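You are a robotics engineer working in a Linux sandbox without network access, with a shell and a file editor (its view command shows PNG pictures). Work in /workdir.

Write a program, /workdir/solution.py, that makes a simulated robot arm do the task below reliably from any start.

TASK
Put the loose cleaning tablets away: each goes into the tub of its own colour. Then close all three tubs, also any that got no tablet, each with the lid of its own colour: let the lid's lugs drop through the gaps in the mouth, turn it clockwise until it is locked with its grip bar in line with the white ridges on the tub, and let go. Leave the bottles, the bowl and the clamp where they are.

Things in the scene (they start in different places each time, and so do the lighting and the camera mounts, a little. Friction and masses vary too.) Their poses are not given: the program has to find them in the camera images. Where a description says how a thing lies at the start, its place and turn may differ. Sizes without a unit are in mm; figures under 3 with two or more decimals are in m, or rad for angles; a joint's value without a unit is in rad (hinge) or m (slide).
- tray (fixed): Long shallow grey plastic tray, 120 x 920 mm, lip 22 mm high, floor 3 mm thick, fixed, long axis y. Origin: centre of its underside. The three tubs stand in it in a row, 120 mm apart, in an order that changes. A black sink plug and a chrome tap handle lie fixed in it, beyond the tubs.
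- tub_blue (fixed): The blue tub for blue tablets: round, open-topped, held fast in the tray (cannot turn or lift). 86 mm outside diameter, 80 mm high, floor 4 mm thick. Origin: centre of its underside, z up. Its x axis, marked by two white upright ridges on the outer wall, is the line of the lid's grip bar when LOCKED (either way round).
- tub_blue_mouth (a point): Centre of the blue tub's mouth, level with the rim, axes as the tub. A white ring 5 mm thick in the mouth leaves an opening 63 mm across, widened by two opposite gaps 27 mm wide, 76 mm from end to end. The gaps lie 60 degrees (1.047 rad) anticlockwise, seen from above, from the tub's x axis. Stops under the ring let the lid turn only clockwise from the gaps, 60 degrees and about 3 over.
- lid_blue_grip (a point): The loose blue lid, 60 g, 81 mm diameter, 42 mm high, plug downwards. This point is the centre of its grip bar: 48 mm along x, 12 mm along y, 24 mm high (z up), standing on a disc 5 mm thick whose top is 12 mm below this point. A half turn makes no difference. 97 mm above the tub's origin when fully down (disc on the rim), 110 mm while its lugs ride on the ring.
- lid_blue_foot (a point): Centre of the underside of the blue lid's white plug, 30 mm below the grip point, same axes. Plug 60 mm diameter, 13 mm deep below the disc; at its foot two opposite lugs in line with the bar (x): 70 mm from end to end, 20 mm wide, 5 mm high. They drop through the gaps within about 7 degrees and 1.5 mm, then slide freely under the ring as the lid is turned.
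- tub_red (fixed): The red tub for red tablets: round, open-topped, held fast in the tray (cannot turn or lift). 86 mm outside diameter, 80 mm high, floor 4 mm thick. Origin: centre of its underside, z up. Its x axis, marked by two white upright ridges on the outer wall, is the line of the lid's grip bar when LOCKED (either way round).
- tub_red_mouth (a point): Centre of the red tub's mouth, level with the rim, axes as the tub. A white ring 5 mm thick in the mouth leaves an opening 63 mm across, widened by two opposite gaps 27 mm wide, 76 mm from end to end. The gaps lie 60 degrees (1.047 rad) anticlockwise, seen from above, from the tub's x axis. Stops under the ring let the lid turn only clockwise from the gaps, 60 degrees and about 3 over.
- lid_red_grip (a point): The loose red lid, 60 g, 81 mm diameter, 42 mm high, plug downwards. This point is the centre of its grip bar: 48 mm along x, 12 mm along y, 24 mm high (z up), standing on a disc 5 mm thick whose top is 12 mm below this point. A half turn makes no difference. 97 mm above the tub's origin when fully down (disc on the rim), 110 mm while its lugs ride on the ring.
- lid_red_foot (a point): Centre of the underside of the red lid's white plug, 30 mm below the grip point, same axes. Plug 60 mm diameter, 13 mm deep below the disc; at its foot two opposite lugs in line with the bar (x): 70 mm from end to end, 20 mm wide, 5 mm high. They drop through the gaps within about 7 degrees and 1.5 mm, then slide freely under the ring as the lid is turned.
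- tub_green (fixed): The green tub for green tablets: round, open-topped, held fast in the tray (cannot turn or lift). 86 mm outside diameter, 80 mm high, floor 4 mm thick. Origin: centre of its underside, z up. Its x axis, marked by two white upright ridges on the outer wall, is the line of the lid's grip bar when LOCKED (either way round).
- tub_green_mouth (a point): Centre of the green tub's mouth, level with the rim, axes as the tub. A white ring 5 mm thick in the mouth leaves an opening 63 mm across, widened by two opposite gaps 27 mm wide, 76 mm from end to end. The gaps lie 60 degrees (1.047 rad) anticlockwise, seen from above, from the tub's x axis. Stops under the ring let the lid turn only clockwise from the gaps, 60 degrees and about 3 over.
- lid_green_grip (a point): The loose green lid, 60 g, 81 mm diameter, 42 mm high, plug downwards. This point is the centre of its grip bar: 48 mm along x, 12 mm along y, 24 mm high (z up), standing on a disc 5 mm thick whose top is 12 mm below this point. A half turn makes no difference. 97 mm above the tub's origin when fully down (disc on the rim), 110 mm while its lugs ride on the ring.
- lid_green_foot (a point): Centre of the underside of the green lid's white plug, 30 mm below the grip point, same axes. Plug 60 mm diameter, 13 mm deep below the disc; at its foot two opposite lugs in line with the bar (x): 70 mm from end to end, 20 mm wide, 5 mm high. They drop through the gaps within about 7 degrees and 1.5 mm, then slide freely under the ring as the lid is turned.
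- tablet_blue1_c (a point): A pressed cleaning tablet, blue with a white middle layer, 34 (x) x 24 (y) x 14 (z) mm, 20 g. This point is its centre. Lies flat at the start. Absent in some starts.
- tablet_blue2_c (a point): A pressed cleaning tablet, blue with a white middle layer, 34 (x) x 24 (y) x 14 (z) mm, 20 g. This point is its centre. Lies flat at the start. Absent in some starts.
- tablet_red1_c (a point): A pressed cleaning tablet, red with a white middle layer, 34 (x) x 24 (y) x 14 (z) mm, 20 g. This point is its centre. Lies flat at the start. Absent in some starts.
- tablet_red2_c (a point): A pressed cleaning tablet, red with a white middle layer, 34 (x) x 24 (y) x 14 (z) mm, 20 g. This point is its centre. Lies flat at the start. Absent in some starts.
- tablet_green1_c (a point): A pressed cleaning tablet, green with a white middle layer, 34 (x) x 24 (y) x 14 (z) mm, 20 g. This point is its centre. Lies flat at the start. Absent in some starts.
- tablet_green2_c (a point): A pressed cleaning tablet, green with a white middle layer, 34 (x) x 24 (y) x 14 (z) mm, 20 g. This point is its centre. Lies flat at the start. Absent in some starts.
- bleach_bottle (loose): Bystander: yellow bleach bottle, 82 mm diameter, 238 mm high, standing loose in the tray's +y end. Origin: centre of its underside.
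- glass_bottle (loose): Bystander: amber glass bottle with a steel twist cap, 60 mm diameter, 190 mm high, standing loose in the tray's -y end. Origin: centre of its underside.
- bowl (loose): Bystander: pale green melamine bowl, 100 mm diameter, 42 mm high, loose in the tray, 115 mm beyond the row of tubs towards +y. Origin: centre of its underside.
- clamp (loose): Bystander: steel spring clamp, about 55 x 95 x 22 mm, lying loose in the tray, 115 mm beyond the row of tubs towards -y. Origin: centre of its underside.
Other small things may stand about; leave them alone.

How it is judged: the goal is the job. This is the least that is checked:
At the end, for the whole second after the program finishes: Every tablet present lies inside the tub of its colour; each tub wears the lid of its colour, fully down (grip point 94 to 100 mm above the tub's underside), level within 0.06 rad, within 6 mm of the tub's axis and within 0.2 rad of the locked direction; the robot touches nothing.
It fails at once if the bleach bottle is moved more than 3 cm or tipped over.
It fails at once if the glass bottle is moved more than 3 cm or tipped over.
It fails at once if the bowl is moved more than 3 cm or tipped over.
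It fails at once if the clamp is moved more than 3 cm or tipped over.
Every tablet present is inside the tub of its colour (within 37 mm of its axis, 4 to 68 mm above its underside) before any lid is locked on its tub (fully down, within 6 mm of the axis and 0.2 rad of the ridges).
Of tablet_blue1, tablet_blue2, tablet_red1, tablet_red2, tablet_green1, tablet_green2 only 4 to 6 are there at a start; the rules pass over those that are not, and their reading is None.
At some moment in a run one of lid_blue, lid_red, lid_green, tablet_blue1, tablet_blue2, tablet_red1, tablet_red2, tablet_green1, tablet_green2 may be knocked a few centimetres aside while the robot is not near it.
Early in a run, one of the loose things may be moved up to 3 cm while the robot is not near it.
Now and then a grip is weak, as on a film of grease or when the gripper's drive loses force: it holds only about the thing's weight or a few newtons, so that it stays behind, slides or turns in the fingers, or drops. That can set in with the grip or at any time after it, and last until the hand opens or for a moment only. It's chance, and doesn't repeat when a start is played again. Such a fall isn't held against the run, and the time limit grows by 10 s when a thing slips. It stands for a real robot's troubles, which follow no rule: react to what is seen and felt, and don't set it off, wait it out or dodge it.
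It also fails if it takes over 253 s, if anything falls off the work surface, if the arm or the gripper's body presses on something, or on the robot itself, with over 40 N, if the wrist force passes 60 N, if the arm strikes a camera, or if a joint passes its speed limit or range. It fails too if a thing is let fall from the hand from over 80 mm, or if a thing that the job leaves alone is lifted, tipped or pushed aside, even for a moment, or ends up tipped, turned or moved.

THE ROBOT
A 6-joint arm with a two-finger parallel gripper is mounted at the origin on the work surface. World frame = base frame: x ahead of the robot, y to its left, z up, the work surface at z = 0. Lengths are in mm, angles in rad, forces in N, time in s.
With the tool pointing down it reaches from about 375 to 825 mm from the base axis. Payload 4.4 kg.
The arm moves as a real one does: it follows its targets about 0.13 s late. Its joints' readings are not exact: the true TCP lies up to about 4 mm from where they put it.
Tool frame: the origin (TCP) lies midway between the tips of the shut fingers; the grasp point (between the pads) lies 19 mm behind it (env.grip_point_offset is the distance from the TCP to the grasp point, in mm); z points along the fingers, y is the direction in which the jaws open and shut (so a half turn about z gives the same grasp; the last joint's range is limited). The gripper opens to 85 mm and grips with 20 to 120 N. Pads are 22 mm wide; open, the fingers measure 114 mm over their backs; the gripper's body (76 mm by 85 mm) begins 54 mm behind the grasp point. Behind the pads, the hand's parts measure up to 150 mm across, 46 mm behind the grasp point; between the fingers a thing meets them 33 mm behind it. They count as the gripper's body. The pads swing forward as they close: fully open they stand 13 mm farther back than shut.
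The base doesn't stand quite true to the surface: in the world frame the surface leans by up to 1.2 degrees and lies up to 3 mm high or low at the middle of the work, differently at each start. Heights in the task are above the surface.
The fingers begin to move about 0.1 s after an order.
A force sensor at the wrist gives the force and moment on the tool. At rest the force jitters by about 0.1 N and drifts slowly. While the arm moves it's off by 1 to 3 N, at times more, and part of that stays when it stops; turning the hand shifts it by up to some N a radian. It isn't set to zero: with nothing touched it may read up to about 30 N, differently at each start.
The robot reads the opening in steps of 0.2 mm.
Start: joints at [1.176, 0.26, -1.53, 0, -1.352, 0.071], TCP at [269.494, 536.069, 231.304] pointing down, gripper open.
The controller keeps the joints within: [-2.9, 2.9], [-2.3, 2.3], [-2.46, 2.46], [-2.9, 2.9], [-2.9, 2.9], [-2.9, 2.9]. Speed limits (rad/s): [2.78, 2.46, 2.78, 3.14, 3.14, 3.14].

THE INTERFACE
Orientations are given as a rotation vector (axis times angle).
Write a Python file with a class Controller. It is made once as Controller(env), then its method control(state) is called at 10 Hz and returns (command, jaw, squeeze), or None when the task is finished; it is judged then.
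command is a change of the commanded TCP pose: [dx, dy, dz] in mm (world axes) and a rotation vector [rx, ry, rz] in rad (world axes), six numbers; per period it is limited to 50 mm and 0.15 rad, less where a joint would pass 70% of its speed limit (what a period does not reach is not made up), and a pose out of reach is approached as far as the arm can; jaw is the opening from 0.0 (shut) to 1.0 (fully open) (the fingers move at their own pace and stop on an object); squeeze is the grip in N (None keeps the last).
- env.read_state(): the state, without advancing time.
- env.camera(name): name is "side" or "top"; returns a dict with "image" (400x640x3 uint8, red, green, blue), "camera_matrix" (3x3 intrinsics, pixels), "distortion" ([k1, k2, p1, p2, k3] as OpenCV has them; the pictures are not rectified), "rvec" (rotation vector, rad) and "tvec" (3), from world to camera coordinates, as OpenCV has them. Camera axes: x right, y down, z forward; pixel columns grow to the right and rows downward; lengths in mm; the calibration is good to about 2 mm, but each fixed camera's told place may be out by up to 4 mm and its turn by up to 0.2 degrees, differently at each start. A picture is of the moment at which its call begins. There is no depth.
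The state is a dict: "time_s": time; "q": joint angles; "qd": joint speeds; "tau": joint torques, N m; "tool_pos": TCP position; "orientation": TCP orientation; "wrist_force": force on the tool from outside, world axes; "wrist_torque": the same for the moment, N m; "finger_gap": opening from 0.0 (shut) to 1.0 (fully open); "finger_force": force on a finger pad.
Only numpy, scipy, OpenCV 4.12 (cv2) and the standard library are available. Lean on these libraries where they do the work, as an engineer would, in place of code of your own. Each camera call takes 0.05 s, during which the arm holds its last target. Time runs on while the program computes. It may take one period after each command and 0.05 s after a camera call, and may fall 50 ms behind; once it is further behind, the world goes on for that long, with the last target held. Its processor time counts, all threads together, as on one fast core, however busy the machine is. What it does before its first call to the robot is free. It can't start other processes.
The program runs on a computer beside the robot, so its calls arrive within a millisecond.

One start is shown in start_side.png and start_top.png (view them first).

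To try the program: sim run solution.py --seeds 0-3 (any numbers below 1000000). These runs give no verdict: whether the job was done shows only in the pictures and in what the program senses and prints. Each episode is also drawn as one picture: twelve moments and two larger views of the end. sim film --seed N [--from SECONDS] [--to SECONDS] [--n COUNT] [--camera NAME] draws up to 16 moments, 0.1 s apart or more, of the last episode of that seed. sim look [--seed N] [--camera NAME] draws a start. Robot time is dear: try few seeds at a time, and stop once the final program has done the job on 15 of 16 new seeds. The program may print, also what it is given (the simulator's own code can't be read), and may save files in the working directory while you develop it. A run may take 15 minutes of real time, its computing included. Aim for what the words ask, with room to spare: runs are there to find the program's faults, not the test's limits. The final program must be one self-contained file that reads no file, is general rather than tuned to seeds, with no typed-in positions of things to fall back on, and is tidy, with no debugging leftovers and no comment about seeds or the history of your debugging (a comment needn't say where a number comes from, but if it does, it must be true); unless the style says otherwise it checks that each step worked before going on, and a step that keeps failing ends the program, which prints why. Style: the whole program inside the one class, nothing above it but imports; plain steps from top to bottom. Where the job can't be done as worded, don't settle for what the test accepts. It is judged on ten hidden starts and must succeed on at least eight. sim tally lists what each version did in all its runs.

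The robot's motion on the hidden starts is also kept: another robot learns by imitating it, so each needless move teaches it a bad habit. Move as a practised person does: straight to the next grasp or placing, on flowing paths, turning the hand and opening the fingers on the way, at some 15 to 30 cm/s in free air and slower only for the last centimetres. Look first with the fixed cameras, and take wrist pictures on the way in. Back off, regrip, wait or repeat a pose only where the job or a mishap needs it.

View /workdir/start_side.png

View /workdir/start_top.png

```bash
cd /workdir; ls -la; sim --help; sim run --help; sim look --help; sim film --help; python3 -c "import cv2,scipy,numpy,sys;print(cv2.__version__,scipy.__version__,numpy.__version__,sys.version)"; nproc; python3 -c "import matplotlib"
```

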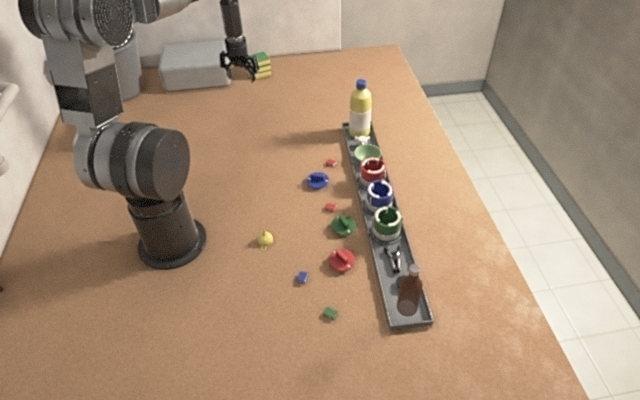

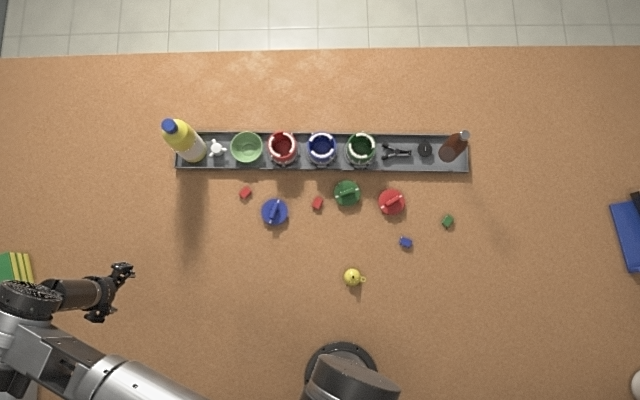

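```text
total 692
drwxr-xr-x  3 agent agent   4096 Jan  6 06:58 .
drwxr-xr-x 23 root  root    4096 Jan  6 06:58 ..
drwxr-xr-x  2 agent agent   4096 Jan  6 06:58 pics
-rw-r--r--  1 agent agent 352264 Jan  1  1970 start_side.png
-rw-r--r--  1 agent agent 338401 Jan  1  1970 start_top.png
usage: sim [-h] {run,look,film,tally} ...

positional arguments:
  {run,look,film,tally}

options:
  -h, --help            show this help message and exit
usage: sim run [-h] [--seeds SEEDS] [--film] program

positional arguments:
  program

options:
  -h, --help     show this help message and exit
  --seeds SEEDS
  --film
usage: sim look [-h] [--seed SEED] [--camera CAMERA]

options:
  -h, --help       show this help message and exit
  --seed SEED
  --camera CAMERA
usage: sim film [-h] [--seed SEED] [--from START] [--to STOP] [--n N]
                [--camera CAMERA]

options:
  -h, --help       show this help message and exit
  --seed SEED
  --from START
  --to STOP
  --n N
  --camera CAMERA
4.12.0 1.16.1 2.3.5 3.13.15 (main, Aug  5 2026, 12:25:43) [GCC 15.3.0]
4
Traceback (most recent call last):
  File "<string>", line 1, in <module>
    import matplotlib
ModuleNotFoundError: No module named 'matplotlib'
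```

```bash
cd /workdir; mkdir -p data; cat > probe.py <<'E'
import numpy as np, pickle, time, os
class Controller:
    def __init__(s, env):
        d={'state':env.read_state(),'top':[env.camera('top') for i in range(3)],'side':[env.camera('side') for i in range(3)]}
        print(d['state'], env.grip_point_offset, [a for a in dir(env) if a[0]!='_'])
        for c in('top','side'): print({k:v for k,v in d[c][0].items() if k!='image'})
        n=len(os.listdir('data'))
        pickle.dump(d,open('data/s%d_%d.pkl'%(n,os.getpid()),'wb'))
    def control(s,st): return None
E
time sim run probe.py --seeds 0-7; ls data pics; sim tally
```

```text
seed 0: ran (1.6 s)
  peaks (forces smoothed over 0.04 s; joint_speed as a share of its limit): {'wrist_N': 0.02, 'joint_speed': 0.0}
  printed:
    {'time_s': 0.0, 'q': array([ 1.17619554e+00,  2.60510645e-01, -1.53043673e+00,  7.94867470e-05,
           -1.35169906e+00,  7.12861817e-02]), 'qd': array([ 0.00065786, -0.00034229, -0.00132173, -0.00059139, -0.0008727 ,
            0.00014552]), 'tau': array([-4.67225921e-02, -5.70971351e+01,  4.65749109e+01, -1.37627931e+00,
           -2.51499692e-02,  2.37953687e-02]), 'tool_pos': array([269.34912282, 535.78757213, 230.72449363]), 'orientation': array([ 2.67370725e+00,  1.64846018e+00, -1.41455939e-03]), 'wrist_force': array([  3.81114915,   7.34546876, -12.30496365]), 'wrist_torque': array([ 0.16703465, -0.21715692, -0.07730548]), 'finger_force': 0.0, 'finger_gap': 0.9992974238875878} 18.700000000000003 ['IKError', 'camera', 'grip_point_offset', 'read_state']
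    {'camera_matrix': array([[440.85790678,   0.        , 331.71354749],
           [  0.        , 440.85790678, 197.24889238],
           [  0.        ,   0.        ,   1.        ]]), 'distortion': array([-0.03601331,  0.        ,  0.        ,  0.        ,  0.        ]), 'rvec': array([ 2.11122443, -2.12558962,  0.1907719 ]), 'tvec': array([  12.33058904,  537.66887591, 1248.80155147])}
    {'camera_matrix': array([[468.10830907,   0.        , 332.38391568],
           [  0.        , 468.10830907, 196.81836098],
           [  0.        ,   0.        ,   1.        ]]), 'distortion': array([-0.03286038,  0.        ,  0.        ,  0.        ,  0.        ]), 'rvec': array([ 2.35930646, -0.18773469,  0.08279383]), 'tvec': array([-526.31548849,  122.46358609, 1475.68535174])}
seed 1: ran (1.6 s)
  peaks (forces smoothed over 0.04 s; joint_speed as a share of its limit): {'wrist_N': 0.04, 'joint_speed': 0.0}
  printed:
    {'time_s': 0.0, 'q': array([ 1.17621166e+00,  2.60506489e-01, -1.53044865e+00,  7.53164068e-05,
           -1.35170098e+00,  7.13029710e-02]), 'qd': array([-0.00022714,  0.00028934, -0.00107099, -0.00017434,  0.00152107,
            0.00135121]), 'tau': array([-9.57623120e-01, -7.20658262e+01,  4.68575297e+01, -1.40589183e+00,
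            9.63788507e-02,  5.53742717e-02]), 'tool_pos': array([269.3396072 , 535.78593693, 230.72126624]), 'orientation': array([ 2.67369941e+00,  1.64845579e+00, -1.42314118e-03]), 'wrist_force': array([ 1.09950902, -6.9880762 , -3.17260808]), 'wrist_torque': array([-0.06806569,  0.03464519, -0.09149812]), 'finger_force': 0.0, 'finger_gap': 0.9992974238875878} 18.700000000000003 ['IKError', 'camera', 'grip_point_offset', 'read_state']
    {'camera_matrix': array([[440.85790678,   0.        , 331.71354749],
           [  0.        , 440.85790678, 197.24889238],
           [  0.        ,   0.        ,   1.        ]]), 'distortion': array([-0.03601331,  0.        ,  0.        ,  0.        ,  0.        ]), 'rvec': array([ 2.10564239, -2.14848189,  0.19092378]), 'tvec': array([  33.08840474,  536.87456574, 1275.90763069])}
    {'camera_matrix': array([[468.10830907,   0.        , 332.38391568],
           [  0.        , 468.10830907, 196.81836098],
           [  0.        ,   0.        ,   1.        ]]), 'distortion': array([-0.03286038,  0.        ,  0.        ,  0.        ,  0.        ]), 'rvec': array([ 2.37691783, -0.23899998,  0.04570754]), 'tvec': array([-516.71260956,  152.94146591, 1482.12866814])}
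seed 2: ran (1.6 s)
  peaks (forces smoothed over 0.04 s; joint_speed as a share of its limit): {'wrist_N': 0.04, 'joint_speed': 0.0}
  printed:
    {'time_s': 0.0, 'q': array([ 1.17620814e+00,  2.60518789e-01, -1.53044086e+00,  7.82404450e-05,
           -1.35170358e+00,  7.13082978e-02]), 'qd': array([-0.00048312, -0.00053845,  0.00099342,  0.00034171,  0.00162765,
           -0.00118607]), 'tau': array([ 1.71440890e-01, -7.39255592e+01,  4.65108587e+01, -1.36818906e+00,
           -3.59447221e-02, -4.27968190e-02]), 'tool_pos': array([269.34104021, 535.7866099 , 230.71763319]), 'orientation': array([ 2.67370566e+00,  1.64844214e+00, -1.43482210e-03]), 'wrist_force': array([ -0.28476703,  -2.67487399, -10.55590882]), 'wrist_torque': array([ 0.10903826,  0.13472827, -0.03626351]), 'finger_force': 0.0, 'finger_gap': 0.9992974238875878} 18.700000000000003 ['IKError', 'camera', 'grip_point_offset', 'read_state']
    {'camera_matrix': array([[440.85790678,   0.        , 331.71354749],
           [  0.        , 440.85790678, 197.24889238],
           [  0.        ,   0.        ,   1.        ]]), 'distortion': array([-0.03601331,  0.        ,  0.        ,  0.        ,  0.        ]), 'rvec': array([ 2.14035746, -2.10678024,  0.21907501]), 'tvec': array([1.22833974e+00, 5.39870510e+02, 1.26889918e+03])}
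    {'camera_matrix': array([[468.10830907,   0.        , 332.38391568],
           [  0.        , 468.10830907, 196.81836098],
           [  0.        ,   0.        ,   1.        ]]), 'distortion': array([-0.03286038,  0.        ,  0.        ,  0.        ,  0.        ]), 'rvec': array([ 2.38179467, -0.20530935,  0.09537178]), 'tvec': array([-536.37605436,  120.27446223, 1483.33535526])}
seed 3: ran (1.6 s)
  peaks (forces smoothed over 0.04 s; joint_speed as a share of its limit): {'wrist_N': 0.02, 'joint_speed': 0.0}
  printed:
    {'time_s': 0.0, 'q': array([ 1.17619141e+00,  2.60516990e-01, -1.53044740e+00,  7.39647186e-05,
           -1.35168834e+00,  7.12997094e-02]), 'qd': array([-0.00064423,  0.00072287,  0.00021083,  0.00073803, -0.00033212,
           -0.00095162]), 'tau': array([ 1.13281362e+00, -7.39085760e+01,  4.65121464e+01, -1.24254196e+00,
           -4.06327378e-03, -8.47211529e-03]), 'tool_pos': array([269.3524498 , 535.78401992, 230.71569118]), 'orientation': array([ 2.67371396e+00,  1.64843396e+00, -1.41761899e-03]), 'wrist_force': array([ 3.46267128, -0.01669047,  0.31796437]), 'wrist_torque': array([-0.00255966, -0.04507064, -0.01922596]), 'finger_force': 0.0, 'finger_gap': 0.9992974238875878} 18.700000000000003 ['IKError', 'camera', 'grip_point_offset', 'read_state']
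    {'camera_matrix': array([[440.85790678,   0.        , 331.71354749],
           [  0.        , 440.85790678, 197.24889238],
           [  0.        ,   0.        ,   1.        ]]), 'distortion': array([-0.03601331,  0.        ,  0.        ,  0.        ,  0.        ]), 'rvec': array([ 2.14173996, -2.09480079,  0.1819333 ]), 'tvec': array([  24.7012233 ,  517.65675514, 1271.16725911])}
    {'camera_matrix': array([[468.10830907,   0.        , 332.38391568],
           [  0.        , 468.10830907, 196.81836098],
           [  0.        ,   0.        ,   1.        ]]), 'distortion': array([-0.03286038,  0.        ,  0.        ,  0.        ,  0.        ]), 'rvec': array([ 2.37042253, -0.19126234,  0.11255552]), 'tvec': array([-513.01833742,  116.17068495, 1448.72454455])}
seed 4: ran (1.6 s)
  peaks (forces smoothed over 0.04 s; joint_speed as a share of its limit): {'wrist_N': 0.03, 'joint_speed': 0.0}
  printed:
    {'time_s': 0.0, 'q': array([ 1.17620992e+00,  2.60506567e-01, -1.53044648e+00,  8.43186831e-05,
           -1.35169955e+00,  7.12992779e-02]), 'qd': array([-3.42186150e-05,  3.32380953e-04,  2.27660617e-04, -2.12430836e-04,
           -1.67865674e-03,  3.99278875e-04]), 'tau': array([-6.80363131e-01, -7.21393111e+01,  3.61173941e+01, -1.37477470e+00,
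           -1.60366764e-02, -3.24800043e-02]), 'tool_pos': array([269.33812148, 535.78801673, 230.721746  ]), 'orientation': array([ 2.67370724e+00,  1.64846060e+00, -1.42671978e-03]), 'wrist_force': array([-8.61467044, -0.71799615, -2.60725557]), 'wrist_torque': array([ 0.00814532,  0.2659526 , -0.09111625]), 'finger_force': 0.0, 'finger_gap': 0.9992974238875878} 18.700000000000003 ['IKError', 'camera', 'grip_point_offset', 'read_state']
    {'camera_matrix': array([[440.85790678,   0.        , 331.71354749],
           [  0.        , 440.85790678, 197.24889238],
           [  0.        ,   0.        ,   1.        ]]), 'distortion': array([-0.03601331,  0.        ,  0.        ,  0.        ,  0.        ]), 'rvec': array([ 2.13293393, -2.1069807 ,  0.18759147]), 'tvec': array([  21.38903148,  540.80067337, 1279.69269593])}
    {'camera_matrix': array([[468.10830907,   0.        , 332.38391568],
           [  0.        , 468.10830907, 196.81836098],
           [  0.        ,   0.        ,   1.        ]]), 'distortion': array([-0.03286038,  0.        ,  0.        ,  0.        ,  0.        ]), 'rvec': array([ 2.38534097, -0.15341624,  0.04622247]), 'tvec': array([-502.23385203,  115.4090165 , 1523.80717045])}
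seed 5: ran (1.6 s)
  peaks (forces smoothed over 0.04 s; joint_speed as a share of its limit): {'wrist_N': 0.02, 'joint_speed': 0.0}
  printed:
    {'time_s': 0.0, 'q': array([ 1.17620505e+00,  2.60513089e-01, -1.53044389e+00,  6.87781950e-05,
           -1.35169368e+00,  7.12911654e-02]), 'qd': array([ 3.73047613e-04,  1.37491504e-03, -8.91625483e-04, -1.20541819e-03,
            6.51418315e-04, -9.43054347e-05]), 'tau': array([-8.02876688e-02, -5.77436890e+01,  4.64138938e+01, -1.33288756e+00,
           -1.10145982e-01,  2.77766947e-02]), 'tool_pos': array([269.34694345, 535.7872065 , 230.72010785]), 'orientation': array([ 2.67369227e+00,  1.64846360e+00, -1.41033649e-03]), 'wrist_force': array([ 1.68938575, -8.64283357, -1.68686417]), 'wrist_torque': array([-0.52880704, -0.17399352,  0.35603557]), 'finger_force': 0.0, 'finger_gap': 0.9992974238875878} 18.700000000000003 ['IKError', 'camera', 'grip_point_offset', 'read_state']
    {'camera_matrix': array([[440.85790678,   0.        , 331.71354749],
           [  0.        , 440.85790678, 197.24889238],
           [  0.        ,   0.        ,   1.        ]]), 'distortion': array([-0.03601331,  0.        ,  0.        ,  0.        ,  0.        ]), 'rvec': array([ 2.10825347, -2.13994886,  0.19514736]), 'tvec': array([  19.68725463,  528.32409216, 1262.65327613])}
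    {'camera_matrix': array([[468.10830907,   0.        , 332.38391568],
           [  0.        , 468.10830907, 196.81836098],
           [  0.        ,   0.        ,   1.        ]]), 'distortion': array([-0.03286038,  0.        ,  0.        ,  0.        ,  0.        ]), 'rvec': array([ 2.34829706, -0.23779534,  0.06814908]), 'tvec': array([-509.62958966,  159.80321579, 1477.98080209])}
seed 6: ran (1.6 s)
  peaks (forces smoothed over 0.04 s; joint_speed as a share of its limit): {'wrist_N': 0.02, 'joint_speed': 0.0}
  printed:
    {'time_s': 0.0, 'q': array([ 1.17620301e+00,  2.60501804e-01, -1.53044736e+00,  7.74348938e-05,
           -1.35170884e+00,  7.13071782e-02]), 'qd': array([-7.20948968e-04,  1.16615941e-03,  9.95047583e-05, -5.50897985e-04,
           -2.98832780e-04,  3.34759566e-04]), 'tau': array([-8.66116858e-01, -7.26015364e+01,  4.67475717e+01, -1.33380144e+00,
            7.58026678e-02,  2.65483782e-02]), 'tool_pos': array([269.34286989, 535.78228289, 230.72458411]), 'orientation': array([ 2.67371088e+00,  1.64843829e+00, -1.42744784e-03]), 'wrist_force': array([-3.84276385,  9.76849674,  1.0891011 ]), 'wrist_torque': array([0.2556394 , 0.0932102 , 0.02654294]), 'finger_force': 0.0, 'finger_gap': 0.9992974238875878} 18.700000000000003 ['IKError', 'camera', 'grip_point_offset', 'read_state']
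    {'camera_matrix': array([[440.85790678,   0.        , 331.71354749],
           [  0.        , 440.85790678, 197.24889238],
           [  0.        ,   0.        ,   1.        ]]), 'distortion': array([-0.03601331,  0.        ,  0.        ,  0.        ,  0.        ]), 'rvec': array([ 2.15001543, -2.1248634 ,  0.16895622]), 'tvec': array([9.75232303e-01, 5.44143066e+02, 1.27484053e+03])}
    {'camera_matrix': array([[468.10830907,   0.        , 332.38391568],
           [  0.        , 468.10830907, 196.81836098],
           [  0.        ,   0.        ,   1.        ]]), 'distortion': array([-0.03286038,  0.        ,  0.        ,  0.        ,  0.        ]), 'rvec': array([ 2.36933943, -0.15233533,  0.07094986]), 'tvec': array([-517.14129119,  121.0719928 , 1494.89651093])}
seed 7: ran (1.6 s)
  peaks (forces smoothed over 0.04 s; joint_speed as a share of its limit): {'wrist_N': 0.02, 'joint_speed': 0.0}
  printed:
    {'time_s': 0.0, 'q': array([ 1.17619173e+00,  2.60521633e-01, -1.53044510e+00,  6.46165365e-05,
           -1.35169416e+00,  7.12933377e-02]), 'qd': array([-5.12193145e-04,  1.77841576e-06, -1.65527900e-04,  8.57535997e-05,
            1.18181898e-03, -4.23700759e-04]), 'tau': array([  0.48801824, -74.27685193,  46.39257485,  -1.21633395,
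            -0.09330366,  -0.08256244]), 'tool_pos': array([269.35480617, 535.78150267, 230.71464848]), 'orientation': array([ 2.67369640e+00,  1.64843923e+00, -1.41966400e-03]), 'wrist_force': array([ 2.05171235, -6.86177582,  0.76224541]), 'wrist_torque': array([-0.14184719, -0.04636122, -0.01002589]), 'finger_force': 0.0, 'finger_gap': 0.9992974238875878} 18.700000000000003 ['IKError', 'camera', 'grip_point_offset', 'read_state']
    {'camera_matrix': array([[440.85790678,   0.        , 331.71354749],
           [  0.        , 440.85790678, 197.24889238],
           [  0.        ,   0.        ,   1.        ]]), 'distortion': array([-0.03601331,  0.        ,  0.        ,  0.        ,  0.        ]), 'rvec': array([ 2.1257708 , -2.07127132,  0.18979151]), 'tvec': array([  18.9082797 ,  533.28716043, 1246.21271734])}
    {'camera_matrix': array([[468.10830907,   0.        , 332.38391568],
           [  0.        , 468.10830907, 196.81836098],
           [  0.        ,   0.        ,   1.        ]]), 'distortion': array([-0.03286038,  0.        ,  0.        ,  0.        ,  0.        ]), 'rvec': array([ 2.35459768, -0.22182487,  0.07119604]), 'tvec': array([-498.28214801,  134.83689311, 1493.62273421])}
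8 run
data:
s0_879.pkl
s1_884.pkl
s2_882.pkl
s3_880.pkl
s4_2073.pkl
s5_2076.pkl
s6_2082.pkl
s7_2079.pkl

pics:
version 1, probe.py: 8 runs, on seeds 0-7; peak wrist force 0 N, highest fall 0 mm, largest shift of a thing to be left alone 0 mm
The program as it stands hasn't run.

real	0m19.429s
user	0m0.027s
sys	0m0.015s
```

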